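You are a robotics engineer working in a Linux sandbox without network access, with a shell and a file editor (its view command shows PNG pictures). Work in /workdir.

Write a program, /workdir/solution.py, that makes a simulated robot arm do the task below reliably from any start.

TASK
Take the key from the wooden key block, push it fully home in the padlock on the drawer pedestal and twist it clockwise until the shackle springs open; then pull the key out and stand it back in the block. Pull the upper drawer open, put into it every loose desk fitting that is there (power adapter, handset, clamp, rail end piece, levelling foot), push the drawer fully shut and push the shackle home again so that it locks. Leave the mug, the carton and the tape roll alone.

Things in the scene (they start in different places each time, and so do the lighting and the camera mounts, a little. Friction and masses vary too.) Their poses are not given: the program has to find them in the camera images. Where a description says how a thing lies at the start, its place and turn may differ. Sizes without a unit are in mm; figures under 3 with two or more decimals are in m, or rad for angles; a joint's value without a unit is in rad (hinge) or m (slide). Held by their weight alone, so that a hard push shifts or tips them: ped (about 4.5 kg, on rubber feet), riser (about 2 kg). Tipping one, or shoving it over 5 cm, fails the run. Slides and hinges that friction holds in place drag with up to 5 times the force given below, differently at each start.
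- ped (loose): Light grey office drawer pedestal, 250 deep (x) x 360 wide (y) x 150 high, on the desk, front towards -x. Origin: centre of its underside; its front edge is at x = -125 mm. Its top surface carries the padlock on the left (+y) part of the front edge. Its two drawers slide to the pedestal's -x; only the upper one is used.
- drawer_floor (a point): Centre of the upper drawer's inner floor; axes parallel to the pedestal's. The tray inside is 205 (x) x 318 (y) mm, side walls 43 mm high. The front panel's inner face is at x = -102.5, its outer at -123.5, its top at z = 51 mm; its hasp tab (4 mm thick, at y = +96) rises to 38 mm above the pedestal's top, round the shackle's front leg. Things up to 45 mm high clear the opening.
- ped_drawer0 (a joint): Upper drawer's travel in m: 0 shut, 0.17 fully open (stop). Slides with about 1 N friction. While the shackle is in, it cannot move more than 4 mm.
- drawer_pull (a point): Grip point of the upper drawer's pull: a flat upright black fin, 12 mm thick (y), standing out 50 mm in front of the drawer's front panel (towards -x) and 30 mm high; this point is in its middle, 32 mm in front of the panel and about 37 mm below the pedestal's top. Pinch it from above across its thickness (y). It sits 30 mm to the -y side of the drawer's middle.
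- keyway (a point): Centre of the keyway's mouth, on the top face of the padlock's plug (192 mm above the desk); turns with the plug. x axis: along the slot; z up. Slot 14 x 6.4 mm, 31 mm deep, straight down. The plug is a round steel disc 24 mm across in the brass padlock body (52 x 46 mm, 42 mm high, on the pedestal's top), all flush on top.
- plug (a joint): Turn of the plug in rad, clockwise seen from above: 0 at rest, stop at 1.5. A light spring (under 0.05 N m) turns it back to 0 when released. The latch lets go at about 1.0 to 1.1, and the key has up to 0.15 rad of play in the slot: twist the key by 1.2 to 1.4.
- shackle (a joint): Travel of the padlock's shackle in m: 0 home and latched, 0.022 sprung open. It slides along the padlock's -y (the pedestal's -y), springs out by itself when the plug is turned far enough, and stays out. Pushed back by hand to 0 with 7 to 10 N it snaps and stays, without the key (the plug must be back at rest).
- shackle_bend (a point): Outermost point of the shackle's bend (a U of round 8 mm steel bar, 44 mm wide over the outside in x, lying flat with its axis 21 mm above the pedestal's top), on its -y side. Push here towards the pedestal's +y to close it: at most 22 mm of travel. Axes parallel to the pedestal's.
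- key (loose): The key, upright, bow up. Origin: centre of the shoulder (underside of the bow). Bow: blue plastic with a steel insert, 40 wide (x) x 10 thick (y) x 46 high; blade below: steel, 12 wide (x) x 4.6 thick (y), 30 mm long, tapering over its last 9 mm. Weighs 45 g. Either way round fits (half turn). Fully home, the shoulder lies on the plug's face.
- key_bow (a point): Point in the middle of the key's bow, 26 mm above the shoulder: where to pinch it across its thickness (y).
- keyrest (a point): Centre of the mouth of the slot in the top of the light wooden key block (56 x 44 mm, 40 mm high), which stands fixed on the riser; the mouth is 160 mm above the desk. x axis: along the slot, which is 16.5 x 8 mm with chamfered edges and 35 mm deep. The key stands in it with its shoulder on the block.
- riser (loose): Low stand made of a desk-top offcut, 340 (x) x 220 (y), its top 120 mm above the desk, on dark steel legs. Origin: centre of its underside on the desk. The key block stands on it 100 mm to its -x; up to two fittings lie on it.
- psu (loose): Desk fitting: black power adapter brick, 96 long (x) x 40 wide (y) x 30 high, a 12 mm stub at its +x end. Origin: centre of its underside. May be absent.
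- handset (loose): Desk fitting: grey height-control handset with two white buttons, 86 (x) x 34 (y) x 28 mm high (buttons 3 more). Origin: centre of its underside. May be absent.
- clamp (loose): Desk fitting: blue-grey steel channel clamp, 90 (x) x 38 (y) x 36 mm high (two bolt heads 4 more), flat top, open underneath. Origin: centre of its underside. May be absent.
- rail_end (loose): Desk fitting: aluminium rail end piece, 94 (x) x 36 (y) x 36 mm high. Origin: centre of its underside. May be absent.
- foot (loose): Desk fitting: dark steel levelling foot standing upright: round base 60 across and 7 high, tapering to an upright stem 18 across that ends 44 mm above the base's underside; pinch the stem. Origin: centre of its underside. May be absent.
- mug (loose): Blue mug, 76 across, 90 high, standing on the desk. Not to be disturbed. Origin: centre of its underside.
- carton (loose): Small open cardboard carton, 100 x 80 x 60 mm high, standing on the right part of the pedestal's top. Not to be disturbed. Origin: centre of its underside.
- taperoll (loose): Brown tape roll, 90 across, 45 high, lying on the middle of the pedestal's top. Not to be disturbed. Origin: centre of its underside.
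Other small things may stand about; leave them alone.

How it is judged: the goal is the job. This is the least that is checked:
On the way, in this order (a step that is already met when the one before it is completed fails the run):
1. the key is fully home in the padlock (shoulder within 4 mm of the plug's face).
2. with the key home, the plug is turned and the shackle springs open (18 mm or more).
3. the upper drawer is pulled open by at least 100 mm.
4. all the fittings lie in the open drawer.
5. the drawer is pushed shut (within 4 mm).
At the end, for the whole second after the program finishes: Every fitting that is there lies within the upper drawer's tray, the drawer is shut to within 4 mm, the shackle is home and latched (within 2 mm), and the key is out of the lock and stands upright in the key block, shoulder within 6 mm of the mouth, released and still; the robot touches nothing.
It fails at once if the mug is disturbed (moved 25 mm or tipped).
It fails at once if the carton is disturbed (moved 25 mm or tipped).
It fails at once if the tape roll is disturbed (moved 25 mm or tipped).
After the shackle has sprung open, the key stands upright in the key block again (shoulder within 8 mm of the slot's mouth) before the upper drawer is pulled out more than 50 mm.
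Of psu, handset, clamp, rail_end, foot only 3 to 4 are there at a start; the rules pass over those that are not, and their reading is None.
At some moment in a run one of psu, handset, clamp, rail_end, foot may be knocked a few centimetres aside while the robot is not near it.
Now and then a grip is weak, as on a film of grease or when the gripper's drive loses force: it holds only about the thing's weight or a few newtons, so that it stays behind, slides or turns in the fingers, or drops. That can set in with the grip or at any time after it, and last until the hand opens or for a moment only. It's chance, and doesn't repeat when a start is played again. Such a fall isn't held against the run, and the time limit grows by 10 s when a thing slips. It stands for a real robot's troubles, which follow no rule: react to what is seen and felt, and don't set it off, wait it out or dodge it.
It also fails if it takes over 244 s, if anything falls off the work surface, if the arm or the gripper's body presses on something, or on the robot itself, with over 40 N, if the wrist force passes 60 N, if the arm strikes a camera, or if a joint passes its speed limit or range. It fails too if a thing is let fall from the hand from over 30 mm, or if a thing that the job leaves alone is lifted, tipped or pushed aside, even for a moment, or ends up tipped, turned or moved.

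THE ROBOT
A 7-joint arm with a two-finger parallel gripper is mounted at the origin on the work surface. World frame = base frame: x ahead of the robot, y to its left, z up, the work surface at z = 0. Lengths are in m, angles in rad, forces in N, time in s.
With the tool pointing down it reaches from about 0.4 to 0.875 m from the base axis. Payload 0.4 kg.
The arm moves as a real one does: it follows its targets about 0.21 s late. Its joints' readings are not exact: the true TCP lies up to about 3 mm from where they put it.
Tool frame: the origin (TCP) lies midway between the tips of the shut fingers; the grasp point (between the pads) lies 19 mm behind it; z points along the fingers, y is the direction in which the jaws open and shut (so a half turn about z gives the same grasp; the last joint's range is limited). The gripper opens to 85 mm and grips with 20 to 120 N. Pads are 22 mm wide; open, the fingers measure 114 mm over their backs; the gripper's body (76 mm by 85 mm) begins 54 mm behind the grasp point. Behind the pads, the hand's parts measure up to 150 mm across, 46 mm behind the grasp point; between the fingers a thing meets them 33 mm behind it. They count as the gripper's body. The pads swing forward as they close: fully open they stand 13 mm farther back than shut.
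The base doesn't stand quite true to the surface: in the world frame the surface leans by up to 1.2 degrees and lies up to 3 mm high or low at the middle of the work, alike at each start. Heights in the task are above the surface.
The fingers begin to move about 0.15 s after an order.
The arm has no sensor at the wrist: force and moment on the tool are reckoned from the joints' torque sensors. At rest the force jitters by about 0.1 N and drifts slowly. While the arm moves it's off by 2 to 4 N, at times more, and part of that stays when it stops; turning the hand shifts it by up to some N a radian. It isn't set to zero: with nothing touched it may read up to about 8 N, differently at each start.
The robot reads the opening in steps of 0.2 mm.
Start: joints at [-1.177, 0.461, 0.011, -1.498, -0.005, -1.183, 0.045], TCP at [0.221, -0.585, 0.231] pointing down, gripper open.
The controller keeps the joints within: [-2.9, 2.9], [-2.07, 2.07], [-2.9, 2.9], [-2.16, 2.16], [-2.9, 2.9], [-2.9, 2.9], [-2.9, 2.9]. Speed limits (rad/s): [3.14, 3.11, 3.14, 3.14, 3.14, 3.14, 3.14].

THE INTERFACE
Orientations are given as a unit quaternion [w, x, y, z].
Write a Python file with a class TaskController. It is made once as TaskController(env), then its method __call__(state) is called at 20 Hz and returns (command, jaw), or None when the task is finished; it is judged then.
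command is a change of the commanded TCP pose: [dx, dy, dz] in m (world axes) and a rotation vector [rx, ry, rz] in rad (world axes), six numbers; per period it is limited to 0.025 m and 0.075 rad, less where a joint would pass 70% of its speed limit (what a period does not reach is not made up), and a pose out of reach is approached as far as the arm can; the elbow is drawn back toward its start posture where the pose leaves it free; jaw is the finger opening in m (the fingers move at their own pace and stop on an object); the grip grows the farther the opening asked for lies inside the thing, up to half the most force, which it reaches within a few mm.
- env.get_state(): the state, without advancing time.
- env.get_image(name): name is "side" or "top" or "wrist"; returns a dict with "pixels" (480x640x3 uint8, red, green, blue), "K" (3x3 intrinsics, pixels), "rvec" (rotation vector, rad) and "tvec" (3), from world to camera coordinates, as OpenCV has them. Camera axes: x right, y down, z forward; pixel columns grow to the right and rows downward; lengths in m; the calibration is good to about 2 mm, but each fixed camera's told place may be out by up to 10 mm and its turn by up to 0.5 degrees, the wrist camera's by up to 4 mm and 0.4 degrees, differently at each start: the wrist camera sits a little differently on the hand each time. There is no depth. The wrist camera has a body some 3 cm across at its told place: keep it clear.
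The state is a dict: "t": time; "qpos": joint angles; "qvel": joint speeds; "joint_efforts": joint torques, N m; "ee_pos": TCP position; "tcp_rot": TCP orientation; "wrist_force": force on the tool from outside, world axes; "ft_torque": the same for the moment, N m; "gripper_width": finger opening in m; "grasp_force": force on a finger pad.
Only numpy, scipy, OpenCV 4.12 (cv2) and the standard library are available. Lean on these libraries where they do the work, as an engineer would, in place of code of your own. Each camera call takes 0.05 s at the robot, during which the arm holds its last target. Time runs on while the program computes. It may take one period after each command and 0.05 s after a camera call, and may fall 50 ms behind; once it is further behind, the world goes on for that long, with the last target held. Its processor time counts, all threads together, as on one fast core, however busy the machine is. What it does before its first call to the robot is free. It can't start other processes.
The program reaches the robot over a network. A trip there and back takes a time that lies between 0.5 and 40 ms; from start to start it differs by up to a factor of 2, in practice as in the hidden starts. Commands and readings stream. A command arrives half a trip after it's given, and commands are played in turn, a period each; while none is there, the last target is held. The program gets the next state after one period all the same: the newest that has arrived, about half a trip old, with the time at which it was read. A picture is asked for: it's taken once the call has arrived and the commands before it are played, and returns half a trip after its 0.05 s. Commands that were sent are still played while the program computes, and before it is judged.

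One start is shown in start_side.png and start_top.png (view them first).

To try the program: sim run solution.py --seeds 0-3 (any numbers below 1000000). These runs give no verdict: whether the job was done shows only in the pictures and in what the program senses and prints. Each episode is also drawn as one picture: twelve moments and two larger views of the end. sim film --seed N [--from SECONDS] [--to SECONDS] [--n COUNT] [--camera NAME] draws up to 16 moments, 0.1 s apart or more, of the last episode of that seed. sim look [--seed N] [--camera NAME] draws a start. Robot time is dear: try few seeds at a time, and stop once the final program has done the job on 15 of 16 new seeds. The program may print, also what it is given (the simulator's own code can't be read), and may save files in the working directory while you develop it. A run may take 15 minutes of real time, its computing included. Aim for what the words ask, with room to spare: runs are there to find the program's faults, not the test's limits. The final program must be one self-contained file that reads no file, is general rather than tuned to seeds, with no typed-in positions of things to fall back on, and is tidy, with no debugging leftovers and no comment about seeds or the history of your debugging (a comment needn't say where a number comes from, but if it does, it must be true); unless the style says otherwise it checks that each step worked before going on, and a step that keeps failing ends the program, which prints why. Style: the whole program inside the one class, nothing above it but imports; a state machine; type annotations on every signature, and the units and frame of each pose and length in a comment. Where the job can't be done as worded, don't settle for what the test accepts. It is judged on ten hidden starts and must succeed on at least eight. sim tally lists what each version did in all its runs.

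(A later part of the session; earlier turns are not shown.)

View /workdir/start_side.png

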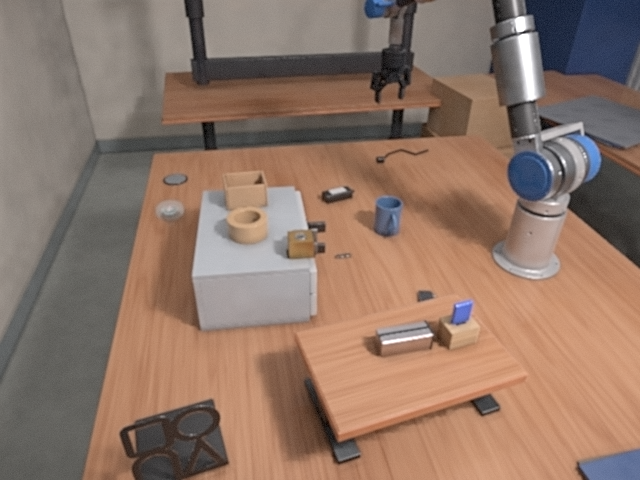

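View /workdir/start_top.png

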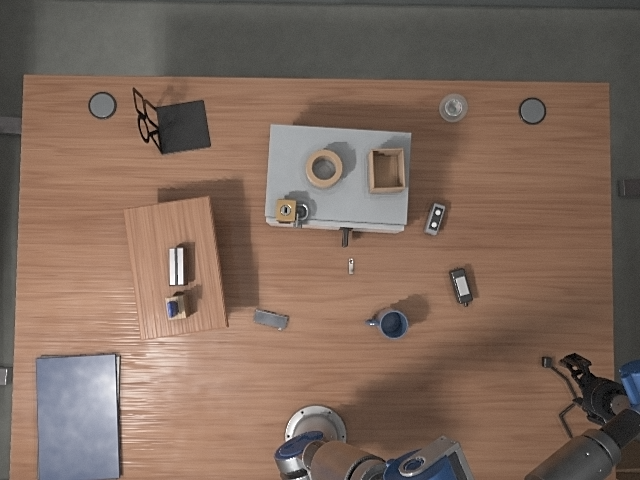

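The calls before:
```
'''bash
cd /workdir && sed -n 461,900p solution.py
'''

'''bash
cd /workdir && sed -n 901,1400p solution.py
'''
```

```text
        if not (yield from self.lay_on_riser(self.name == "foot")):
            return "lose_fitting"
        self.loose[self.name] = np.r_[self.pos[:2], self.ground(self.pos), 0.0]
        return "find_fitting" if self.drawer > self.AJAR else "open_drawer"

    def place_fitting(self) -> State:
        spot = self.plan_place(self.FITTINGS[self.name], self.goal)
        rot = self.down(spot[3])
        tcp = spot[:3] - rot.apply(self.in_hand)
        past_padlock = self.in_frame(self.ped, self.goal)[1] > self.TRAY[1][0]
        carry = (0.23 if past_padlock else 0.175) + self.in_hand[2]
        yield from self.rise(carry)
        yield from self.wait(0.15)
        if self.holds():
            yield from self.move(np.r_[tcp[:2], carry], rot)
            yield from self.zero()
        if not (yield from self.put_down(tcp + [0, 0, 0.03], 0.04)):
            return "lose_fitting"
        del self.loose[self.name]
        self.stowed[self.name] = spot
        return "choose_fitting"

    def lose_fitting(self) -> State:
        """Expects a fitting that has left the fingers below where they last held it."""
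        self.retry(f"the {self.name} slipped away", 4)
        self.loose[self.name] = np.r_[self.last_held[:2], self.ground(self.last_held), 0.0]
        yield from self.rise(0.23)
        return "find_fitting"

    def check_tray(self) -> State:
        """Checks that every fitting lies in the tray where it was put."""
        if len(self.stowed) < 3:
            raise self.Abort(f"only {len(self.stowed)} fittings were found")
        yield from self.hover(self.on_ped([-self.drawer / 2 + 0.02, np.mean(self.TRAY[1]), 0]), 0.26, self.ped[3])
        view = self.look("wrist")
        for name, pose in self.stowed.items():
            length, width, face, _, _ = self.FITTINGS[name]
            rgb, _ = self.plan(view, pose + [0, 0, face, 0], (0.4 * length, 0.35 * width), 0.001)
            if self.foreign(rgb).mean() < 0.7:
                self.retry(f"the {name} does not lie where it was put")
                self.name, self.loose[name] = name, self.stowed.pop(name)
                return "find_fitting"
        return "shut_drawer"

    def shut_drawer(self) -> State:
        """Shuts the drawer: for good, or to get at a fitting that lies under or against it."""
        trouble = "the drawer did not shut"
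        if (yield from self.grip_pull()):
            near = self.on_ped(self.PULL - [min(0.008, self.drawer), 0, 0])
            if not (yield from self.push(near, 0.07, 16.0)):
                yield from self.push(self.goal + self.yaw_matrix(self.ped[3]) @ [0.016, 0, 0], 0.01, 12.0)
        yield from self.release(0.04)
        yield from self.measure_drawer()
        if self.drawer > 0.003:
            self.retry(trouble)
            return "open_drawer" if self.tries[trouble] == 2 else "shut_drawer"
        if self.loose:
            self.loose[self.name][2] = self.ground(self.loose[self.name][:3])
            return "find_fitting"
        return "lock_shackle"

    def lock_shackle(self) -> State:
        """Pushes the shackle home with the back of the shut fingers.

        The arm yields under the load, so it aims beyond home. It stops as the shackle snaps in,
        since a little more force would slide the pedestal.
        """
        trouble = "the shackle did not latch"
        self.jaw = 0.0
        home = self.SHACKLE_BEND - [0, 0.011, 0.011]  # m, ped frame: the TCP with the shackle home
        stroke = self.SHACKLE_TRAVEL + 0.008  # m
        start = self.on_ped(home - [0, stroke, 0])
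        yield from self.move(np.r_[start[:2], 0.22], self.down(self.ped[3]))
        yield from self.move(start + [0, 0, 0.022])
        yield from self.zero()
        if not (yield from self.push(start, 0.04, 10.0)):
            again = self.tries[trouble]
            yield from self.push(self.on_ped(home + [0, 0.012, 0]), 0.01, 18.0 + again, stroke + 0.001 * (again - 1.5))
            yield from self.move(start)
        yield from self.hover(self.on_ped(self.SHACKLE_BEND), 0.235, self.ped[3])
        if self.shackle_travel(self.look("wrist")) > 0.005:
            self.retry(trouble)
            return "shut_drawer"
        return "done"

    # ------------------------------------------------------------------ handling

    def inspect_slot(self, slot: np.ndarray) -> Generator[Command, None, np.ndarray | None]:
        """Looks straight down on a slot (a pose); the pose of the key's shoulder if it stands there."""
        yield from self.hover(slot, slot[2] + 0.068, slot[3])
        pose, share = self.fit_outline([self.look("wrist")], self.bow_shape(), slot, [0.01, 0.01, 2e-4, 0.3],
                                       self.blueness, (12, 6, 3))
        return pose if share > 0.45 else None

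    def key_slip(self) -> np.ndarray:
        """How far the held key has slid along the tool's z (m) and turned about its y (rad)."""
        def bearings(slip: np.ndarray) -> np.ndarray:
            shoulder, rot = self.key_in_hand(slip)
            x, _, z = (shoulder + rot.apply(self.KEY_MARKS) - self.rot.inv().apply(view.place - self.pos)).T
            return np.arctan2(x, z)

        def misfit(slip: np.ndarray) -> np.ndarray:
            return bearings(slip) - bearings(np.zeros(2)) - (marks - self.marks)

        view = self.look("wrist")
        marks = self.key_marks(view)
        if marks is None or self.marks is None or np.abs(marks - self.marks).max() < 0.011:
            return np.zeros(2)
        fit = least_squares(misfit, np.zeros(2), x_scale=[0.01, 0.3], bounds=([-0.02, -0.6], [0.035, 0.6]))
        return fit.x if np.abs(fit.fun).max() < 0.002 else np.zeros(2)

    def key_in_hand(self, slip: np.ndarray) -> tuple[np.ndarray, Rotation]:
        """The key's shoulder (m) and axes in the tool frame, after a slip as key_slip gives it."""
        turn = Rotation.from_rotvec([0.0, slip[1], 0.0])
        return self.GRASP + turn.apply([0, 0, self.KEY_GRIP + slip[0]] - self.GRASP), turn * self.down(0.0)

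    def feed_key(self, slot: np.ndarray, attempt: int) -> Check:
        """Carries the key to a slot (a pose) and pushes it in; True if its shoulder lies on the mouth."""
        self.slot = slot
        yield from self.move(np.r_[slot[:2], self.TRAVEL_Z], self.down(slot[3]))
        yield from self.settle()
        if not self.holds():
            return False
        shoulder, axes = self.key_in_hand(self.key_slip())
        yield from self.lower_key(slot, shoulder, Rotation.from_rotvec([0, 0, slot[3]]) * axes.inv(), attempt)
        shoulder, _ = self.key_in_hand(self.key_slip())
        gap = (self.pos + self.rot.apply(shoulder))[2] - slot[2]
        return self.holds() and gap < 0.004

    def lower_key(self, slot: np.ndarray, shoulder: np.ndarray, rot: Rotation, attempt: int) -> Motion:
        """Lowers the key, its shoulder (m) given in the tool frame, into a slot (a pose) until it stops.

        rot is the hand's turn (desk frame) that holds the key upright. Each attempt aims a little differently.
        """
        nudges = np.array([[0, 0], [2, 0], [-2, 0], [0, 1.5], [0, -1.5], [4, 0], [-4, 0]]) / 1000  # m, slot frame
        home = self.from_frame(slot, np.r_[nudges[attempt], 0]) - rot.apply(shoulder)
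        yield from self.move(home + [0, 0, self.BLADE + 0.006], rot, pace=0.7)
        yield from self.align()
        if (yield from self.push(home - [0, 0, 0.005], 0.012, 9.0)):
            yield self.step(self.goal + [0, 0, 0.0008], rot)
        yield from self.wait(0.3)

    def approach(self, hand: Hand, short: float) -> Generator[Command, None, np.ndarray]:
        """Comes down to short (m) above a hand pose and returns where the TCP then is (m, desk frame)."""
        above = hand.tcp + [0, 0, short]
        yield from self.rise(0.23)
        self.jaw = hand.opening
        yield from self.move(np.r_[above[:2], max(0.23, self.goal[2] - 0.03)], hand.rot)
        yield from self.move(above)
        yield from self.zero()
        return above

    def swing(self, hand: Hand) -> Motion:
        """Goes high above a hand pose by way of the upright hand, so that the last joint does not wind up."""
        high = np.r_[hand.tcp[:2], 0.3]
        yield from self.rise(high[2])
        yaw = (self.goal_rot.as_euler("ZYX")[0] + hand.rot.as_euler("ZYX")[0]) / 2
        middle = (self.goal + high) / 2
        middle[:2] *= max(1.0, 0.5 / np.linalg.norm(middle[:2]))
        yield from self.move(middle, self.down(yaw), pace=0.7)
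        yield from self.move(high, hand.rot, pace=0.7)
        yield from self.zero()

    def grip_leaning(self, pose: np.ndarray, thickness: float) -> Check:
        """Grips a lying thing of that thickness (m) at a pose so that its x axis can be turned downwards.

        Where there is no room to lean, the hand grips upright and put_pitch is 0: the thing must be moved first.
        """
        hands = []
        bearing = np.arctan2(pose[1], pose[0])
        for lean, turns in product((0.8, 0.65, 0.5, 0.35, 0.0), (-1, 0, 1)):
            yaw = pose[3] + turns * np.pi
            if abs(yaw - bearing) < 2.2:
                tcp = self.from_frame(pose, [0.011 * np.cos(lean), 0, 0.011 * np.sin(lean)])  # a pad's corner is down
                hands.append(self.Hand(tcp, self.down(yaw, lean if turns else -lean), thickness + 0.016,
                                       0.001 * abs(yaw) - 0.02 * lean))
        room, hand = self.roomiest(hands)
        if room < 0.001:
            self.retry("there is no room for the hand at a fallen thing", 1)
            return False
        pitch = round(hand.rot.as_euler("ZYX")[1], 3)
        self.put_pitch = pitch - np.sign(pitch) * np.pi / 2
        yield from self.swing(hand)
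        yield from self.approach(hand, 0.02)
        yield from self.align()
        yield from self.push(hand.tcp - [0, 0, 0.012], 0.012, 5.0)
        yield from self.rise(self.goal[2] + 0.003)
        yield from self.settle()
        if (yield from self.close(thickness)):
            return True
        yield from self.release(hand.opening)
        return False

    def lay_on_riser(self, crosswise: bool) -> Check:
        """Puts the thing held on a free part of the riser; False if it slips away first."""
        spots = self.from_frame(self.block, self.corners((0.04, 0.09, 0.14, 0.19), (0.0, -0.045, 0.045), (-0.02,)))
        poses = [np.r_[spot, self.block[3] + yaw] for spot, yaw in product(spots, (1.5, -0.9) if crosswise else (0.0,))]
        _, hand = self.roomiest([self.Hand(pose[:3], self.down(pose[3], self.put_pitch), self.pinch + 0.02,
                                           -min(0.03, self.room_beside(pose, self.obstacles(pose[:3], 0.12))))
                                 for pose in poses])
        yield from self.swing(hand)
        return (yield from self.put_down(hand.tcp + [0, 0, 0.04], 0.065))

    def put_down(self, above: np.ndarray, depth: float) -> Check:
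        """Lowers the thing held, slowly for up to depth (m) below above (m, desk frame), and lets go.

        False if it has slipped away before that.
        """
        if self.holds() and (yield from self.push(above, 0.08, 8.0)):
            yield from self.rise(self.goal[2] + 0.005)
            yield from self.settle()
        if self.holds():
            yield from self.push(above - [0, 0, depth], 0.018, 5.0)
        if not self.holds():
            return False
        yield from self.release(self.pinch + 0.014)
        return True

    def grip_pull(self) -> Check:
        pull = self.on_ped(self.PULL - [self.drawer, 0, 0])
        yield from self.approach(self.Hand(pull, self.down(self.ped[3], self.PULL_PITCH), 0.04), 0.04)
        return not (yield from self.push(pull, 0.06, 10.0)) and (yield from self.close(0.012))

    def measure_drawer(self) -> Motion:
        """Updates the drawer's travel, and the places of what lies in it, from a view of its front panel."""
        yield from self.hover(self.on_ped([-0.02, np.mean(self.TRAY[1]), 0]), 0.24, self.ped[3])
        before = self.drawer_pose()
        self.drawer = self.drawer_travel(self.look("wrist"))
        for pose in self.stowed.values():
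            pose += self.drawer_pose() - before

    def find_stray(self, near: np.ndarray) -> Generator[Command, None, np.ndarray | None]:
        """Clears the top camera's view; the ground (m, desk frame) under the unknown thing closest to near."""
        side = -np.sign(near[1])
        yield from self.hover(np.array([0.55, 0.15 * side]), 0.3, 0.0)
        yield from self.hover(np.array([0.38, 0.5 * side]), 0.3, 0.0)
        view = self.look("top")
        spots = []
        for level in self.ped[2] + np.array([self.RISER_Z, self.TRAY[2][0], 0.0]):
            for blob in self.strays(view, level):
                (_, length, width), spot = self.bounding_box(blob), np.r_[blob[:, :2].mean(axis=0), level]
                if 0.035 < length < 0.14 and width > 0.018 and abs(self.ground(spot) - level) < 0.01:
                    spots.append((np.linalg.norm(spot[:2] - near[:2]) - level / 2, spot))  # higher ground hides lower
        distance, spot = min(spots, key=itemgetter(0), default=(np.inf, None))
        return spot if distance < 0.3 else None

    # ------------------------------------------------------------------ room for the hand

    def solid(self, pose: np.ndarray, spans: Sequence[Sequence[float]]) -> np.ndarray:
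        """Points (m, desk frame) filling a box that spans x, y and z (m) in the frame of a pose."""
        steps = [np.linspace(low, high, int((high - low) / 0.012) + 2) for low, high in spans]
        return self.from_frame(pose, np.stack(np.meshgrid(*steps), axis=-1).reshape(-1, 3))

    def things(self) -> list[np.ndarray]:
        """Points (m, desk frame) on each known thing, except the riser and the fitting being dealt with."""
        drawer = self.drawer_pose()
        (front, back), (right, left), heights = self.TRAY
        walls = [((front, back), (right - 0.007, right), heights), ((front, back), (left, left + 0.007), heights),
                 ((front - 0.005, front), (right, left), heights)]
        parts = [self.mug, *self.clutter, self.solid(self.ped, self.PED_BODY), self.solid(self.ped, self.PADLOCK),
                 *[self.solid(drawer, spans) for spans in (self.PANEL, self.HASP, self.FIN, *walls)],
                 self.solid(self.ped, (*self.FIN[:2], (0.03, 0.06))),
                 self.solid(self.block, ((-0.02, 0.02), (-0.005, 0.005), (0.0, 0.046))),
                 self.solid(self.block, ((-0.028, 0.028), (-0.022, 0.022), (-0.04, 0.0)))]
        for name, pose in (self.loose | self.stowed).items():
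            length, width, face, _, _ = self.FITTINGS[name]
            if name != self.name:
                parts.append(self.solid(pose, ((-length / 2, length / 2), (-width / 2, width / 2), (0, face))))
                parts.append(self.solid(pose, ((-0.009, 0.009), (-0.009, 0.009), (0, 0.044))))
        return parts

    def obstacles(self, near: np.ndarray, within: float) -> np.ndarray:
        """Points (m, desk frame) to keep clear of, within (m) of a hand at near (m, desk frame)."""
        riser = [self.solid(self.block, self.RISER)] if near[2] < self.RISER_Z - 0.01 else []
        points = np.vstack(self.things() + riser)
        return points[(np.linalg.norm(points[:, :2] - near[:2], axis=1) < within) & (points[:, 2] > near[2] - 0.025)]

    def reachable(self, tcp: np.ndarray, rot: Rotation) -> bool:
        """Whether the arm holds the hand at tcp (m, desk frame) with its elbow in range and its wrist bent."""
        fingers = rot.apply([0, 0, 1])
        arm = tcp - self.HAND_LENGTH * fingers - self.SHOULDER
        stretch, bearing = np.linalg.norm(arm), np.arctan2(arm[1], arm[0])
        if not self.STRETCH[0] < stretch < self.STRETCH[1]:
            return False
        dip = np.arccos(stretch / 0.92) - np.arcsin(arm[2] / stretch)  # of the forearm; 0.92 m is the straight arm
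        return bool(fingers @ Rotation.from_euler("ZY", [bearing, dip]).apply([1, 0, 0]) < np.cos(0.25))

    @staticmethod
    def room(points: np.ndarray, hand: Hand) -> float:
        """Least distance (m; negative inside) of points (m, desk frame) from the hand and its camera."""
        x, y, z = ((points - hand.tcp) @ hand.rot.as_matrix()).T
        depths = [0.0, 0.015, 0.04, 0.05, 0.095, 0.112, 0.125]  # m behind the TCP
        half_y = np.r_[hand.opening / 2 + np.array([0.008, 0.012, 0.016, 0.033]), 0.07, 0.07, 0.045]
        body = np.max([np.abs(x) - np.interp(-z, [0.03, 0.04, 0.068, 0.073], [0.012, 0.02, 0.02, 0.04]),
                       np.abs(y) - np.interp(-z, depths, half_y), z], axis=0)
        camera = np.max([np.abs(x - 0.065) - 0.032, np.abs(y) - 0.026, np.abs(z + 0.15) - 0.025], axis=0)
        return float(np.minimum(body, camera).min(initial=1.0))

    def room_beside(self, pose: np.ndarray, points: np.ndarray) -> float:
        """Least level distance (m) from the fitting or key being dealt with, at a pose, to points (m, desk frame)."""
        size = self.FITTINGS[self.name][:2] if self.name else (0.1, 0.04)
        return float((np.abs(self.in_frame(pose, points)[:, :2]) - np.divide(size, 2)).max(axis=1).min(initial=1.0))

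    def roomiest(self, hands: list[Hand]) -> tuple[float, Hand]:
        """The plainest of the hand poses that has room enough, and its room (m)."""
        hands = [hand for hand in hands if self.reachable(hand.tcp, hand.rot)]
        if not hands:
            raise self.Abort("a fallen thing lies out of reach")
        points = self.obstacles(hands[0].tcp, 0.26)
        rooms = [self.room(points, hand) for hand in hands]
        best = np.argmax([min(room, 0.01) - hand.cost - (room < 0.001) for room, hand in zip(rooms, hands)])
        return rooms[best], hands[best]

    def plan_grip(self, fitting: Fitting, pose: np.ndarray) -> tuple[float, Hand]:
        """A grip from above on a fitting at a pose, shifted or leaning if need be, and its room (m)."""
        is_round = fitting.length == fitting.width
        yaws = np.linspace(-1.5, 1.5, 11) if is_round else [self.half_turn(pose[3])]
        shifts = [0.0] if is_round else [0.0, 0.012, -0.012, 0.024, -0.024]  # m along the fitting
        hands = []
        for yaw, shift, roll, gap in product(yaws, shifts, np.linspace(-0.4, 0.4, 9), (0.018, 0.012)):
            rot = self.down(yaw, 0.0, roll)
            pads = self.from_frame(pose, [shift, 0, fitting.tips + 0.012 + 0.015 * abs(roll)])
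            hands.append(self.Hand(pads + rot.apply([0, 0, 0.012]), rot, fitting.pinch + gap + 0.02 * abs(roll),
                                   0.03 * abs(roll) + 0.12 * abs(shift) + 0.001 * abs(yaw) - 0.2 * gap))
        return self.roomiest(hands)

    def plan_push(self, fitting: Fitting, pose: np.ndarray) -> tuple[Hand, np.ndarray, float]:
        """The shortest push that frees a fitting at a pose: hand pose, direction (desk frame) and length (m)."""
        points = self.obstacles(pose[:3], 0.3)
        own = self.half_turn(pose[3], self.ped[3])
        yaws = [own, self.ped[3]] if abs(own - self.ped[3]) < 0.5 else [own]
        for distance, sign, yaw in product(np.arange(0.03, 0.2, 0.02), (-1, 1), yaws):
            along = sign * self.yaw_matrix(yaw)[:, 0]
            middle, end = (pose + np.r_[along * length, 0] for length in (distance / 2, distance))
            if (abs(self.ground(end[:3] + along * 0.06) - pose[2]) > 0.01 or not self.reachable(end[:3], self.down(yaw))
                    or self.room_beside(middle, points) < -0.004 or self.plan_grip(fitting, end)[0] < 0.006
                    or self.room_beside(end, self.mug) < 0.04):
                continue
            tcp = self.from_frame(np.r_[pose[:3], own], [-sign * fitting.length / 2, 0, 0.011]) - along * 0.03
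            room, hand = self.roomiest([self.Hand(tcp, self.down(yaw + turn, pitch), 0.0, 0.02 * abs(pitch))
                                        for turn, pitch in product((-np.pi / 2, np.pi / 2), np.linspace(-0.45, 0.45, 7))
                                        if abs(yaw + turn - np.arctan2(pose[1], pose[0])) < 2.2])
            if room > 0.001:
                return hand, along, float(distance)
        raise self.Abort(f"the {self.name} can be neither gripped nor pushed clear")

    def plan_place(self, fitting: Fitting, source: np.ndarray) -> np.ndarray:
        """Pose in the tray, on the side of source (m, desk frame), with room for the fitting and the fingers."""
        (front, _), (right, left), (floor, _) = self.TRAY
        points = self.obstacles(self.on_ped([front - self.drawer / 2, (right + left) / 2, floor]), 0.2)
        points = points[self.in_frame(self.ped, points)[:, 0] < 0.01]
        spots, merits = [], []
        for y in np.arange(right + 0.035, left - 0.03, 0.004):
            overhang = self.PADLOCK if y > self.PADLOCK[1][0] - 0.03 else self.PED_BODY
            spot = np.r_[self.on_ped([(front - self.drawer + overhang[0][0]) / 2, y, floor]), self.ped[3]]
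            hand = self.Hand(spot[:3] + [0, 0, fitting.tips], self.down(spot[3]), fitting.pinch + 0.014)
            room = min(self.room_beside(spot, points), self.room(points, hand), 0.009)
            spots.append(spot)
            merits.append(room - 0.005 * np.linalg.norm(spot[:2] - source[:2]))
        return spots[np.argmax(merits)]

    def plan_travel(self) -> float:
        """How far (m) to open the drawer: as far as wanted, short of the mug and within reach."""
        least, wanted = self.DRAWER_TRAVEL
        rim = self.mug[self.mug[:, 2] > self.PANEL[2][0]]
        for travel in np.arange(wanted, least, -0.002):
            if (self.reachable(self.on_ped(self.PULL - [travel, 0, 0]), self.down(self.ped[3], self.PULL_PITCH))
                    and not self.over(self.ped, ((self.PANEL[0][0] - travel, 0.0), self.PANEL[1]), rim, 0.012).any()):
                return float(travel)
        return least

    # ------------------------------------------------------------------ motion

    def step(self, goal: np.ndarray, rot: Rotation) -> Command:
        """The command that takes the TCP on to goal (m, desk frame) and the hand to rot (desk frame)."""
        command = self.shift(goal - self.goal, (rot * self.goal_rot.inv()).as_rotvec())
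        self.goal, self.goal_rot = goal, rot
        return command

    def shift(self, offset: np.ndarray, turn: np.ndarray) -> Command:
        """The command that changes the arm's target by offset (m) and turn (rad), both in the desk frame."""
        return self.DESK_TURN.apply([offset, turn]).ravel(), self.jaw

    def wait(self, seconds: float) -> Motion:
        for _ in range(round(seconds / self.PERIOD)):
            yield np.zeros(6), self.jaw

    def move(self, goal: np.ndarray, rot: Rotation | None = None, pace: float = 1.0, arc: float = 0.0) -> Motion:
        """Eases the TCP to goal (m, desk frame) on a line that bulges upwards by arc (m)."""
        start, start_rot = self.goal, self.goal_rot
        turn = np.zeros(3) if rot is None else (rot * start_rot.inv()).as_rotvec()
        cruise = max(np.linalg.norm(goal - start) / self.SPEED, np.linalg.norm(turn) / self.TURN_SPEED) / pace
        count = int(np.ceil(max(1.5 * cruise, 1.2 * np.sqrt(cruise)) / self.PERIOD))
        for part in np.linspace(0, 1, count + 1)[1:]:
            eased = part * part * (3 - 2 * part)
            yield self.step(start + (goal - start) * eased + [0, 0, arc * np.sin(np.pi * eased)],
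                            Rotation.from_rotvec(turn * eased) * start_rot)

    def rise(self, height: float = TRAVEL_Z) -> Motion:
        """Lifts the TCP straight up to at least height (m, desk frame)."""
        if self.goal[2] < height:
            yield from self.move(np.r_[self.goal[:2], height])

    def settle(self) -> Motion:
        """Waits until the arm has caught up and the fingers are still."""
        yield from self.wait(0.3)
        for _ in range(20):
            pos, rot, width = self.pos, self.rot, self.width
            yield from self.wait(self.PERIOD)
            if (np.linalg.norm(self.pos - pos) < 3e-4 and (self.rot * rot.inv()).magnitude() < 1e-3
                    and abs(self.width - width) < 5e-4):
                return

    def zero(self) -> Motion:
        """Brings the free hand to rest, makes up what the arm cut from its commands, and notes the force read."""
        for _ in range(8):
            yield from self.settle()
            offset, turn = self.goal - self.pos, (self.goal_rot * self.rot.inv()).as_rotvec()
            if np.linalg.norm(offset) < 0.004 and np.linalg.norm(turn) < 0.012:
                self.tare = self.force
                return
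            for _ in range(8):
                yield self.shift(offset / 8, turn / 8)
        raise self.Abort("the arm does not reach its pose")

    def align(self) -> Motion:
        """As zero, and then trims away the last fractions of a millimetre."""
        yield from self.zero()
        close = 0
        for _ in range(40):
            error = self.goal - self.pos
            close = close + 1 if np.linalg.norm(error) < 2.5e-4 else 0
            if close == 3:
                return
            yield self.shift(0.1 * error, np.zeros(3))

    def hover(self, spot: np.ndarray, height: float, yaw: float) -> Motion:
        """Opens the empty hand and puts its camera straight above spot, the TCP at height (m, desk frame)."""
        rot = self.down(yaw)
        tcp = spot[:2] - rot.apply([0.079, 0.008, 0.0])[:2]  # the camera's place (m, tool frame)
```

```text
        tcp *= max(1.0, self.REACH[0] / np.linalg.norm(tcp))
        yield from self.rise(min(height, self.TRAVEL_Z) - 0.01)
        self.jaw = self.OPEN
        yield from self.move(np.r_[tcp, height], rot, pace=1.0 if self.goal_rot.apply([0, 0, 1])[2] < -0.9 else 0.5)
        yield from self.zero()

    def push(self, goal: np.ndarray, speed: float, limit: float, enough: float = np.inf) -> Check:
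        """Moves to goal (m, desk frame) at speed (m/s), giving way to side forces.

        Stops early and returns True if more than limit (N) resists or the TCP has come far enough (m).
        """
        start, give = self.goal, np.zeros(3)
        length = max(np.linalg.norm(goal - start), 1e-9)
        along = (goal - start) / length
        count = int(np.ceil(length / speed / self.PERIOD))
        for index in range(1, count + 6):
            yield self.step(start + (goal - start) * min(1.0, index / count) + give, self.goal_rot)
            load = self.force - self.tare
            if -load @ along > limit or np.linalg.norm(load) > 38.0 or (self.pos - start) @ along > enough:
                yield self.step(self.goal - along * np.clip((self.goal - self.pos) @ along, 0.0, 0.02), self.goal_rot)
                return True
            side = load - along * (load @ along)
            give = np.clip(give + 1.2e-5 * (side - np.clip(side, -4.0, 4.0)), -0.005, 0.005)
        return False

    def close(self, thickness: float, lift: float = 0.0) -> Check:
        """Grips slowly while rising by lift (m); True if a thing of about that thickness (m) is between the pads."""
        count = 6 + int(lift / 0.001)
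        for self.jaw in np.linspace(min(self.jaw, thickness + 0.008), thickness - 0.004, count):
            yield self.step(self.goal + [0, 0, lift / count], self.goal_rot)
        self.jaw = 0.0
        yield from self.settle()
        self.pinch, self.last_held = self.width, self.pos
        return abs(self.width - thickness) < 0.35 * thickness

    def holds(self) -> bool:
        """Whether the jaws still stand as they did at the last grip."""
        return abs(self.width - self.pinch) < 0.004

    def release(self, opening: float) -> Motion:
        """Opens the jaws to opening (m)."""
        self.jaw = opening
        yield from self.settle()

    # ------------------------------------------------------------------ geometry

    @staticmethod
    def down(yaw: float, pitch: float = 0.0, roll: float = 0.0) -> Rotation:
        """The hand pointing down, turned by yaw and leaning by pitch and roll (rad, desk frame)."""
        return Rotation.from_euler("ZYX", [yaw, pitch, np.pi + roll])

    @staticmethod
    def half_turn(yaw: float, near: float = 0.0) -> float:
        """Yaw, give or take half turns, as close as possible to near (rad)."""
        return (yaw - near + np.pi / 2) % np.pi - np.pi / 2 + near

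    @staticmethod
    def yaw_matrix(yaw: float) -> np.ndarray:
        return cv2.Rodrigues(np.array([0.0, 0.0, yaw]))[0]

    def from_frame(self, pose: np.ndarray, points: ArrayLike) -> np.ndarray:
        """Points (m) from the frame of a pose to the desk frame."""
        return np.asarray(points) @ self.yaw_matrix(pose[3]).T + pose[:3]

    def in_frame(self, pose: np.ndarray, points: ArrayLike) -> np.ndarray:
        """Points (m) from the desk frame to the frame of a pose."""
        return (np.asarray(points) - pose[:3]) @ self.yaw_matrix(pose[3])

    def on_ped(self, points: ArrayLike) -> np.ndarray:
        """Points (m) from the ped frame to the desk frame."""
        return self.from_frame(self.ped, points)

    def drawer_pose(self) -> np.ndarray:
        """Pose of the ped frame carried out with the drawer."""
        return np.r_[self.on_ped([-self.drawer, 0, 0]), self.ped[3]]

    @staticmethod
    def corners(*spans: Sequence[float]) -> np.ndarray:
        """Every combination of the x, y and z given (m, any frame)."""
        return np.array(list(product(*spans)))

    def pedestal_shape(self) -> np.ndarray:
        """Points (m, ped frame) whose hull is the shut pedestal."""
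        return np.vstack([self.corners(*self.PED_BODY), self.corners(*self.PANEL[:2], (0.01, self.PANEL[2][1]))])

    def bow_shape(self) -> np.ndarray:
        """Points (m, key frame) whose hull is the key's bow with its rounded edges."""
        ball = self.corners(*[(-1.0, -0.4, 0.0, 0.4, 1.0)] * 3)
        ball = ball[np.abs(ball).max(axis=1) == 1]
        ball *= 0.004 / np.linalg.norm(ball, axis=1, keepdims=True)
        centres = np.vstack([self.corners((-0.0155, 0.0155), (-0.001, 0.001), (0.004, 0.028)),
                             self.corners((-0.0145, 0.0145), (-0.001, 0.001), (0.042,))])
        return (centres[:, None] + ball).reshape(-1, 3)

    def lying_key(self) -> list[np.ndarray]:
        """Convex parts (m) of the key lying flat: origin on the ground under the bow, x along the blade."""
        return [self.corners((-0.024, 0.022), (-0.0195, 0.0195), (0.006,)),
                self.corners((0.022, 0.05), (-0.006, 0.006), (0.006,))]

    def toppled_foot(self) -> list[np.ndarray]:
        """Convex parts (m) of the foot on its side: origin on the ground under the stem, x towards the base."""
        angles = np.linspace(0, 2 * np.pi, 24, endpoint=False)
        rings = np.array([np.c_[radius * np.cos(angles), radius * np.sin(angles), np.full(24, z)]
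                          for radius, z in ((0.03, 0.0), (0.03, 0.007), (0.009, 0.018), (0.009, 0.044))])
        rings = (rings - [0, 0, 0.034]) @ Rotation.from_euler("y", -2.087).as_matrix().T + [0, 0, 0.013]
        return [np.vstack(rings[:3]), np.vstack(rings[2:])]

    # ------------------------------------------------------------------ cameras

    def look(self, camera: str) -> View:
        image = self.env.get_image(camera)
        to_world = Rotation.from_rotvec(np.ravel(image["rvec"])).inv()
        place = self.DESK_TURN.inv().apply(-to_world.apply(np.ravel(image["tvec"])) - self.DESK_ORIGIN)
        view = self.View(image["pixels"].astype(np.float32), np.asarray(image["K"], float),
                         (self.DESK_TURN.inv() * to_world).as_matrix(), place)
        if camera != "wrist":
            return view._replace(place=place + self.top_shift)
        view.pixels[298:, :210] = view.pixels[298:, 390:] = view.pixels[430:] = np.nan
        return self.remount(view, self.mount)

    @staticmethod
    def remount(view: View, mount: np.ndarray) -> View:
        """The view with its camera shifted (m) and turned (rad) in its own frame."""
        return view._replace(axes=view.axes @ cv2.Rodrigues(mount[3:])[0], place=view.place + view.axes @ mount[:3])

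    @staticmethod
    def project(view: View, points: np.ndarray) -> np.ndarray:
        """Points (m, desk frame) to pixels."""
        rays = (points - view.place) @ (view.axes @ view.matrix.T)
        return rays[..., :2] / np.maximum(rays[..., 2:], 0.01)

    @staticmethod
    def sample(image: np.ndarray, spots: np.ndarray) -> np.ndarray:
        """The image at a two-dimensional array of spots (px); NaN outside it."""
        return cv2.remap(image, spots.astype(np.float32), None, cv2.INTER_LINEAR, borderValue=(np.nan,) * 3)

    def plan(self, view: View, pose: np.ndarray, half: Sequence[float], cell: float) -> tuple[np.ndarray, np.ndarray]:
        """Redraws the level plane through a pose to scale: columns along its x, rows along its y.

        half is half the plan's size and cell that of a pixel (m). Also returns each pixel's place
        (m, desk frame).
        """
        x, y = np.meshgrid(*[np.arange(-round(h / cell), round(h / cell) + 1) * cell for h in half])
        places = self.from_frame(pose, np.dstack([x, y, np.zeros_like(x)]))
        return self.sample(view.pixels, self.project(view, places)), places

    @staticmethod
    def coolness(rgb: np.ndarray) -> np.ndarray:
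        """About -0.25 on wood and brass, 0 on grey things and positive on blue ones."""
        return (rgb[..., 2] - rgb[..., 0]) / (rgb[..., 2] + rgb[..., 0] + 10)

    @staticmethod
    def blueness(rgb: np.ndarray) -> np.ndarray:
        """Highest on the key's bow, zero on grey things and negative on wood."""
        return (rgb[..., 2] - np.maximum(rgb[..., 0], rgb[..., 1])) / (rgb[..., 2] + rgb[..., 1] + 60)

    @staticmethod
    def paleness(rgb: np.ndarray) -> np.ndarray:
        """Higher on the pale yellow key block than on the reddish wood round it."""
        return 3 * (2 * rgb[..., 1] - rgb[..., 0] - rgb[..., 2]) / (rgb.sum(axis=-1) + 10) + rgb[..., 1] / 250

    @staticmethod
    def foreign(rgb: np.ndarray) -> np.ndarray:
        """0 on every wood and where nothing is seen, rising to 1 on grey and blue things."""
        warmth = (rgb @ np.float32([1, 1, -2])) / (rgb @ np.float32([1, 1, 2]) + 20)
        return np.nan_to_num(np.clip((0.115 - warmth) / 0.045, 0, 1))

    # ------------------------------------------------------------------ recognition

    def fit_outline(self, views: list[View], shape: np.ndarray, start: np.ndarray, spread: ArrayLike,
                    channel: Callable[[np.ndarray], np.ndarray], ranges: Sequence[int]) -> tuple[np.ndarray, float]:
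        """Fits the pose of a convex shape (m, own frame) to where a colour channel falls off outwards.

        spread (m and rad) ties the pose to start; ranges (px) is how far each pass searches.
        Returns the pose and the share of the visible outline that lies on an edge.
        """
        def misfit(pose: np.ndarray) -> np.ndarray:
            gaps = [((self.project(view, self.from_frame(pose, points)) - found) * normals).sum(axis=1)
                    for view, (points, normals, found, _) in zip(views, edges)]
            return np.concatenate(gaps + [np.tile((pose - start) / spread / 10, 100)])

        images, best = [channel(view.pixels) for view in views], start
        for search in ranges:
            edges = [self.find_edges(image, shape, self.project(view, self.from_frame(best, shape)), search)
                     for view, image in zip(views, images)]
            best = least_squares(misfit, best, loss="cauchy", f_scale=search / 4, x_scale=spread).x
        return best, np.sum(np.abs(misfit(best)[:-400]) < 1.5) / max(1, sum(edge[3] for edge in edges))

    def find_edges(self, image: np.ndarray, shape: np.ndarray, drawn: np.ndarray,
                   search: int) -> tuple[np.ndarray, np.ndarray, np.ndarray, int]:
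        """Searches across the outline of a shape (m, own frame) that appears at drawn (px).

        Returns the shape's points that have an edge, the outline's normals there, the edges (px)
        and how many points were in sight.
        """
        hull = cv2.convexHull(drawn.astype(np.float32), returnPoints=False).ravel()
        hull = np.r_[hull, hull[0]]
        sides = np.diff(drawn[hull], axis=0)
        lengths = np.linalg.norm(sides, axis=1)
        ends = np.r_[0, np.cumsum(lengths)]
        marks = np.arange(0, ends[-1], max(2.0, ends[-1] / 600))
        side = np.searchsorted(ends, marks, side="right") - 1
        part = ((marks - ends[side]) / lengths[side])[:, None]
        points = shape[hull[side]] * (1 - part) + shape[hull[side + 1]] * part
        spots = drawn[hull[side]] + sides[side] * part
        normals = sides[side, ::-1] * [1, -1] / lengths[side, None]
        offsets = np.arange(-search, search + 0.1, 0.25)
        profiles = self.sample(image, spots[:, None] + normals[:, None] * offsets[:, None])
        seen = np.isfinite(profiles).all(axis=1)
        fall = -4 * gaussian_filter1d(np.nan_to_num(profiles), 4, axis=1, order=1, mode="nearest")
        good = seen & (fall.max(axis=1) > 0.015)
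        found = spots + normals * offsets[fall.argmax(axis=1), None]
        return points[good], normals[good], found[good], int(seen.sum())

    def blobs(self, mask: np.ndarray, places: np.ndarray) -> list[np.ndarray]:
        """The places (m, desk frame) of each connected patch of a mask, largest first."""
        _, labels, stats, _ = cv2.connectedComponentsWithStats(mask.astype(np.uint8))
        order = 1 + np.argsort(-stats[1:, cv2.CC_STAT_AREA])
        return [places[labels == label] for label in order[:20]]

    def bounding_box(self, places: np.ndarray) -> tuple[np.ndarray, float, float]:
        """Pose (x along the long side), length and width (m) of a box round places (m, desk frame)."""
        (x, y), (first, second), degrees = cv2.minAreaRect(places[:, :2].astype(np.float32))
        yaw = self.half_turn(np.radians(degrees) + (np.pi / 2 if second > first else 0.0))
        return np.array([x, y, places[0, 2], yaw]), max(first, second), min(first, second)

    def desk_plan(self, view: View, height: float, cell: float) -> tuple[np.ndarray, np.ndarray]:
        """A plan of all that the arm reaches ahead of it, at height (m, desk frame)."""
        return self.plan(view, np.array([0.55, 0.0, height, 0.0]), (0.42, 0.70), cell)

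    def find_pedestal(self, view: View) -> np.ndarray | None:
        """Rough pose of the ped frame, from the large grey box in the top view."""
        rgb, places = self.desk_plan(view, self.PED_BODY[2][1], 0.003)
        grey = (self.foreign(rgb) > 0.5).astype(np.uint8)
        outlines, _ = cv2.findContours(grey, cv2.RETR_EXTERNAL, cv2.CHAIN_APPROX_SIMPLE)
        cv2.drawContours(grey, outlines, -1, 1, cv2.FILLED)
        grey = cv2.morphologyEx(grey, cv2.MORPH_OPEN, cv2.getStructuringElement(cv2.MORPH_ELLIPSE, (19, 19)))
        for blob in self.blobs(grey, places):
            box, length, width = self.bounding_box(blob)
            if abs(length - 0.36) < 0.04 and abs(width - 0.28) < 0.04:
                box[3] = self.half_turn(box[3] + np.pi / 2)
                return np.r_[self.from_frame(box, [width / 2 - 0.227, 0.125, -box[2]]), box[3]]
        return None

    def find_bow(self, view: View, height: float) -> np.ndarray | None:
        """Pose of the deep blue patch of the key's bow, taken to be at height (m, desk frame)."""
        rgb, places = self.desk_plan(view, height, 0.0015)
        blue = np.nan_to_num(self.blueness(rgb))
        best, deepest = None, 0.08
        for blob in self.blobs(blue > 0.04, np.dstack([places, blue])):
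            pose, length, width = self.bounding_box(blob)
            depth = blob[:, 3].max()
            if 0.025 < length < 0.07 and width > 0.005 and depth > deepest:
                best, deepest = pose, depth
        return best

    def key_marks(self, view: View) -> np.ndarray | None:
        """Bearings (rad, in the tool's x-z plane, from the camera) of the two ends of the held key's blue top."""
        x, y = np.meshgrid(np.arange(0.06, -0.06, -0.0002), np.linspace(-0.001, 0.001, 5))  # m, tool frame
        line = self.pos + np.dstack([x, y, np.full_like(x, self.GRASP[2])]) @ self.rot.as_matrix().T
        blue = np.nan_to_num(self.blueness(self.sample(view.pixels, self.project(view, line)))).mean(axis=0)
        # The top begins where 10 mm of steel insert give way to 30 mm of blue.
        onset = np.correlate(1.0 * (blue > 0.06), np.r_[np.full(50, -1 / 50), np.full(150, 1 / 150)])
        if onset.max() < 0.55:
            return None
        behind = x[0, 50 + onset.argmax()] - x[0]
        slope = gaussian_filter1d(blue, 2, order=1)
        ends = [np.argmax(slope * (np.abs(behind) < 0.002)), np.argmin(slope * (np.abs(behind - 0.042) < 0.014))]
        camera = self.rot.inv().apply(view.place - self.pos)
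        return np.arctan2(x[0, ends] - camera[0], self.GRASP[2] - camera[2])

    def fit_keyway(self, views: list[View], rough: np.ndarray) -> tuple[np.ndarray, np.ndarray] | None:
        """The keyway (m, desk frame) near rough and the wrist camera's mount that explain all views."""
        def misfit(guess: np.ndarray) -> np.ndarray:
            gaps = [self.project(self.remount(view, guess[3:]), guess[:3]) - spot for view, spot in zip(views, spots)]
            return np.r_[np.ravel(gaps) / 0.3, (guess[2] - self.KEYWAY_Z) / 0.002, guess[3:6] / 0.0025, guess[6:] / 0.004]

        spots = [self.project(view, self.find_plug(view, rough, 0.022)) for view in views]
        fit = least_squares(misfit, np.r_[rough, np.zeros(6)], x_scale=0.001)
        return (fit.x[:3], fit.x[3:]) if np.abs(fit.fun).max() < 6 else None

    def find_plug(self, view: View, rough: np.ndarray, within: float) -> np.ndarray:
        """Centre (m, desk frame) of the steel disc with its dark slot in the brass, within (m) of rough."""
        cell = 0.0002  # m
        rgb, places = self.plan(view, np.r_[rough, self.ped[3]], [within + 85 * cell] * 2, cell)
        rgb = np.nan_to_num(rgb, nan=128.0)
        x, y = np.meshgrid(*[np.arange(-85, 86, dtype=np.float32) * cell] * 2)
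        disc = (np.hypot(x, y) < 0.0124).astype(np.float32)
        face = ((np.abs(x) > 0.007) | (np.abs(y) > 0.0032)).astype(np.float32)[55:-55, 38:-38]
        score = (cv2.matchTemplate(self.coolness(rgb), disc, cv2.TM_CCOEFF_NORMED)
                 + cv2.matchTemplate(rgb[55:-55, 38:-38, 1], face, cv2.TM_CCOEFF_NORMED))
        column, row = cv2.minMaxLoc(score)[3]
        return places[row + 85, column + 85]

    def shackle_travel(self, view: View) -> float:
        """The travel (m) at which the two rims of the shackle's bend lie best on edges."""
        travels = np.arange(-0.003, self.SHACKLE_TRAVEL + 0.004, 0.0005)
        angles = np.linspace(-1.0, 1.0, 40)
        outwards = np.c_[np.sin(angles), -np.cos(angles), np.zeros_like(angles)]
        centres = self.SHACKLE_BEND + np.outer(0.022 - travels, [0, 1, 0])
        score = np.zeros_like(travels)
        for radius in (0.0142, 0.0218):  # m
            inner, outer = (self.sample(view.pixels, self.project(view, self.on_ped(centres[:, None] + outwards * r)))
                            for r in (radius - 0.0008, radius + 0.0008))
            score += np.nan_to_num(np.sqrt(np.abs(inner - outer) / (inner + outer + 10))).mean(axis=(1, 2))
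        return float(travels[score.argmax()])

    def drawer_travel(self, view: View) -> float:
        """The travel (m), from where the desk's wood ends and the drawer's front panel begins."""
        middle = self.on_ped([self.PANEL[0][0] - 0.085, np.mean(self.TRAY[1]), self.PANEL[2][1]])
        rgb, places = self.plan(view, np.r_[middle, self.ped[3]], (0.1, 0.09), 0.0005)
        profile = np.ma.median(np.ma.masked_invalid(self.coolness(rgb[::4])), axis=0).filled(np.nan)
        rise = np.nan_to_num(gaussian_filter1d(profile, 2, order=1))
        edges, _ = find_peaks(rise, height=0.011)
        if len(edges) == 0:
            raise self.Abort("the drawer's front panel is not in sight")
        travel = self.PANEL[0][0] - self.in_frame(self.ped, places[0, edges[0]])[0]
        return float(travel)

    @staticmethod
    def markings(name: str, x: np.ndarray, y: np.ndarray) -> np.ndarray:
        """Relative brightness of a fitting's top at distances x and y (m, own frame) from its middle."""
        if name == "psu":
            return 1.0 * ((x < 0.025) & (y < 0.0135))
        if name == "handset":
            return 0.5 * ((x > 0.033) | (y > 0.012)) + (np.hypot(x - 0.018, y) < 0.007)
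        if name == "clamp":
            return 1.0 * (np.hypot(x - 0.028, y) < 0.006)
        return 1.0 * (y > 0.0035)

    def score_fitting(self, rgb: np.ndarray, name: str, cell: float, yaws: np.ndarray) -> np.ndarray:
        """How well (up to 1) a fitting's outline and markings fit at each yaw (rad) and pixel of a plan."""
        def mean(image: np.ndarray, weights: np.ndarray) -> np.ndarray:
            return cv2.filter2D(image, -1, (weights / np.abs(weights).sum()).astype(np.float32))

        fitting = self.FITTINGS[name]
        solid = self.foreign(rgb)
        grey = np.nan_to_num(rgb[..., 0] / 255 - (name == "clamp") * 0.6 * np.maximum(self.coolness(rgb), 0))
        reach = int(0.058 / cell)
        across = np.dstack(np.meshgrid(*[np.arange(-reach, reach + 1) * cell] * 2))
        if name == "foot":
            radius = np.linalg.norm(across, axis=2) - fitting.width / 2
            dull = solid * (self.blueness(rgb) < 0.035)
            around = (radius > 0.001) & (radius < 0.013)
            return (mean(dull, np.clip(-radius, 0, 0.012)) ** 2 - mean(solid, around))[None]
        scores = []
        for yaw in yaws:
            x, y = np.abs(across @ self.yaw_matrix(yaw)[:2, :2]).transpose(2, 0, 1)
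            top = (x < fitting.length / 2 - 0.003) & (y < fitting.width / 2 - 0.002)
            flanks = (x < fitting.length / 2) & (np.abs(y - fitting.width / 2 - 0.010) < 0.006)
            marks = self.markings(name, x, y)
            marks = (marks - marks[top].mean()) / marks[top].std() * top
            contrast = np.sqrt(np.maximum(mean(grey * grey, top) - mean(grey, top) ** 2, 0) + 2e-4)
            likeness = mean(grey, marks) * np.abs(marks[top]).mean() / contrast
            scores.append(likeness * mean(solid, top) ** 2 * (1 - 0.3 * mean(solid, flanks)))
        return np.array(scores)

    def match_fitting(self, view: View, name: str, near: np.ndarray, half: Sequence[float], cell: float,
                      yaws: np.ndarray = np.radians(np.arange(-90, 90, 7.5)),
                      allowed: Callable[[np.ndarray], np.ndarray] | None = None) -> tuple[float, np.ndarray]:
        """Score and pose of the best match for an upright fitting in a plan round near (m, desk frame)."""
        face = self.FITTINGS[name].face
        rgb, places = self.plan(view, np.r_[near + [0, 0, face], 0.0], half, cell)
        scores = self.score_fitting(rgb, name, cell, yaws) * (1 if allowed is None else allowed(places - [0, 0, face]))
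        turn, row, column = np.unravel_index(scores.argmax(), scores.shape)
        return float(scores.max()), np.r_[places[row, column, :2], near[2], 0.0 if name == "foot" else yaws[turn]]

    def locate_fitting(self, view: View, name: str, spot: np.ndarray) -> tuple[np.ndarray | None, bool]:
        """Pose of a fitting that lies near spot (m, desk frame) on the same ground, and whether it is upright."""
        def allowed(places: np.ndarray) -> np.ndarray:
            return np.abs(self.ground(places) - spot[2]) < 0.01

        length, width, face, _, _ = self.FITTINGS[name]
        score, pose = self.match_fitting(view, name, spot, (0.15, 0.15), 0.002, allowed=allowed)
        if score > (0.9 if name == "foot" else 0.64 if name in self.doubtful else 0.56):
            yaws = pose[3] + np.linspace(-0.1, 0.1, 9)
            return self.match_fitting(view, name, pose[:3], (0.065, 0.065), 0.001, yaws)[1], True
        if name in self.doubtful:
            return None, False
        if name == "foot":
            toppled = self.fit_lying(view, self.toppled_foot(), spot, max(0.6, score - 0.05))
            return (pose, True) if toppled is None and score > 0.7 else (toppled, False)
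        side = (width + face) / 2
        box = self.corners((-length / 2, length / 2), (-side / 2, side / 2), (0.01, side))
        return self.fit_lying(view, [box], spot), False

    def stray_mask(self, view: View) -> np.ndarray:
        """1 at the pixels that show neither wood nor a known thing."""
        mask = (self.foreign(view.pixels) > 0.5).astype(np.float32)
        if self.name == "foot":  # its underside mirrors the wood's colour, but is much darker
            red = view.pixels[..., 0]
            mask[red < 0.57 * np.nanmedian(red)] = 1
        for part in self.things():
            drawn = self.project(view, part)
            if np.abs(drawn).max() < 5000:
                hull = cv2.convexHull(drawn.round().astype(np.int32))
                cv2.fillConvexPoly(mask, hull, 0)
                cv2.polylines(mask, [hull], True, 0, 5)
        return mask

    def strays(self, view: View, level: float) -> list[np.ndarray]:
        """Places (m, desk frame) of each unknown thing in the top view, were it lying at level (m, desk frame)."""
        _, places = self.desk_plan(view, level + 0.01, 0.003)
        radius = np.linalg.norm(places[..., :2], axis=2)
        mask = (self.sample(self.stray_mask(view), self.project(view, places)) > 0.5) & (radius < self.REACH[1])
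        return self.blobs(cv2.morphologyEx(mask.astype(np.uint8), cv2.MORPH_OPEN, np.ones((3, 3))), places)

    def fit_lying(self, view: View, parts: list[np.ndarray], spot: np.ndarray,
                  least: float = 0.6) -> np.ndarray | None:
        """Pose at which convex parts (m, own frame) best cover an unknown patch near spot (m, desk frame).

        None unless the two outlines share that least part of their joint area.
        """
        def draw(pose: np.ndarray) -> np.ndarray:
            image = np.zeros(mask.shape, np.uint8)
            for part in parts:
                drawn = (16 * self.project(view, self.from_frame(pose, part))).astype(np.int32)
                cv2.fillConvexPoly(image, cv2.convexHull(drawn), 1, shift=4)
            return image

        def centre(image: np.ndarray) -> np.ndarray:
            moments = cv2.moments(image)
            ray = view.axes @ np.linalg.solve(view.matrix, [moments["m10"], moments["m01"], moments["m00"] + 1e-9])
            return view.place[:2] + ray[:2] * (spot[2] - view.place[2]) / ray[2]

        mask = cv2.morphologyEx(self.stray_mask(view).astype(np.uint8), cv2.MORPH_CLOSE, np.ones((3, 3)))
        _, labels, stats, _ = cv2.connectedComponentsWithStats(cv2.morphologyEx(mask, cv2.MORPH_OPEN, np.ones((5, 5))))
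        sizes = stats[:, cv2.CC_STAT_AREA] / max(1, cv2.countNonZero(draw(np.r_[spot, 0.0])))
        best, best_overlap = None, least
        for label in np.flatnonzero((sizes > 0.55) & (sizes < 1.7)):
            patch = (labels == label).astype(np.uint8)
            middle = centre(patch)
            if np.linalg.norm(middle - spot[:2]) > 0.16:
                continue
            for yaw in np.radians(np.arange(-180, 180, 3)):
                pose = np.r_[middle, spot[2], yaw]
                pose[:2] += middle - centre(draw(pose))
                image = draw(pose)
                overlap = cv2.countNonZero(image & patch) / cv2.countNonZero(image | patch)
                if overlap > best_overlap and abs(self.ground(pose[:3]) - spot[2]) < 0.01:
                    best, best_overlap = pose, overlap
        return best

    def over(self, pose: np.ndarray, spans: Sequence[Sequence[float]], places: np.ndarray,
             margin: ArrayLike = 0.0) -> np.ndarray:
        """Which places (m, desk frame) are above or below a box (m, frame of a pose) grown by margin (m)."""
        low, high = np.transpose(spans[:2])
        local = self.in_frame(pose, places)[..., :2]
        return ((local > low - margin) & (local < high + margin)).all(axis=-1)

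    def ground(self, places: np.ndarray) -> np.ndarray:
        """Height (m, desk frame) of the desk, riser, pedestal or tray at places (m, desk frame)."""
        return self.ped[2] + np.select(
            [self.over(self.block, self.RISER, places, 0.006), self.over(self.ped, self.PED_BODY, places),
             self.over(self.drawer_pose(), self.TRAY, places)], [self.RISER_Z, self.PED_BODY[2][1], self.TRAY[2][0]])

    def find_fittings(self, view: View) -> dict[str, tuple[float, np.ndarray]]:
        """Score and pose of those fittings that the top view may show upright on the desk or the riser."""
        def allowed(places: np.ndarray) -> np.ndarray:
            radius = np.linalg.norm(places[..., :2], axis=-1)
            free = (np.abs(self.ground(places) - places[..., 2]) < 0.01) & (radius > 0.37) & (radius < self.REACH[1])
            for centre in (self.mug.mean(axis=0), self.block):
                free &= np.linalg.norm(places[..., :2] - centre[:2], axis=-1) > 0.055
            free &= ~self.over(self.ped, self.PED_BODY, places, (0.06, 0.015))
            for other, (_, pose) in found.items():
                half = np.array(self.FITTINGS[other][:2]) / 2 + 0.008
                free &= (np.abs(self.in_frame(pose, places)[..., :2]) > half).any(axis=-1)
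            return free

        def best_match(name: str) -> tuple[float, np.ndarray]:
            riser = self.from_frame(self.block, [0.1, 0.0, self.RISER_Z - self.BLOCK_Z])
            areas = ((np.array([0.52, 0.0, self.ped[2]]), (0.34, 0.65), 0.003), (riser, (0.22, 0.19), 0.0025))
            return max((self.match_fitting(view, name, *area, allowed=allowed) for area in areas), key=itemgetter(0))

        found: dict[str, tuple[float, np.ndarray]] = {}
        matches = [(*best_match(name), name) for name in self.FITTINGS if name != "foot"]
        for score, pose, name in sorted(matches, key=itemgetter(0), reverse=True):
            if score > 0.38 and not allowed(pose[:3]):
                score, pose = best_match(name)
            if score > 0.38:
                found[name] = score, pose
        # The foot has no markings, so it is only sought where no other fitting lies.
        if (foot := best_match("foot"))[0] > 0.35:
            found["foot"] = foot
        return found

    def find_mug(self, view: View) -> np.ndarray:
        """Points (m, desk frame) on the mug and its handle, from the top view."""
        rgb, places = self.desk_plan(view, 0.075, 0.003)
        blue = (np.nan_to_num(self.coolness(rgb), nan=-1) > -0.02).astype(np.float32)
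        radius = np.hypot(*np.meshgrid(*[np.arange(-20, 21) * 0.003] * 2))
        ring = (radius < 0.038) / np.sum(radius < 0.038) - (radius > 0.045) / np.sum(radius > 0.045)
        column, row = cv2.minMaxLoc(cv2.filter2D(blue * (1 + (self.blueness(rgb) > 0.02)), -1, ring))[3]
        offsets = places - places[row, column]
        distance = np.linalg.norm(offsets, axis=2)
        body, handle = places[distance < 0.041][::3], places[(blue > 0) & (distance < 0.068)][::3]
        return np.vstack([part * [1, 1, 0] + [0, 0, z] for part, z in ((body, 0.09), (handle, 0.072), (handle, 0.04))])
```

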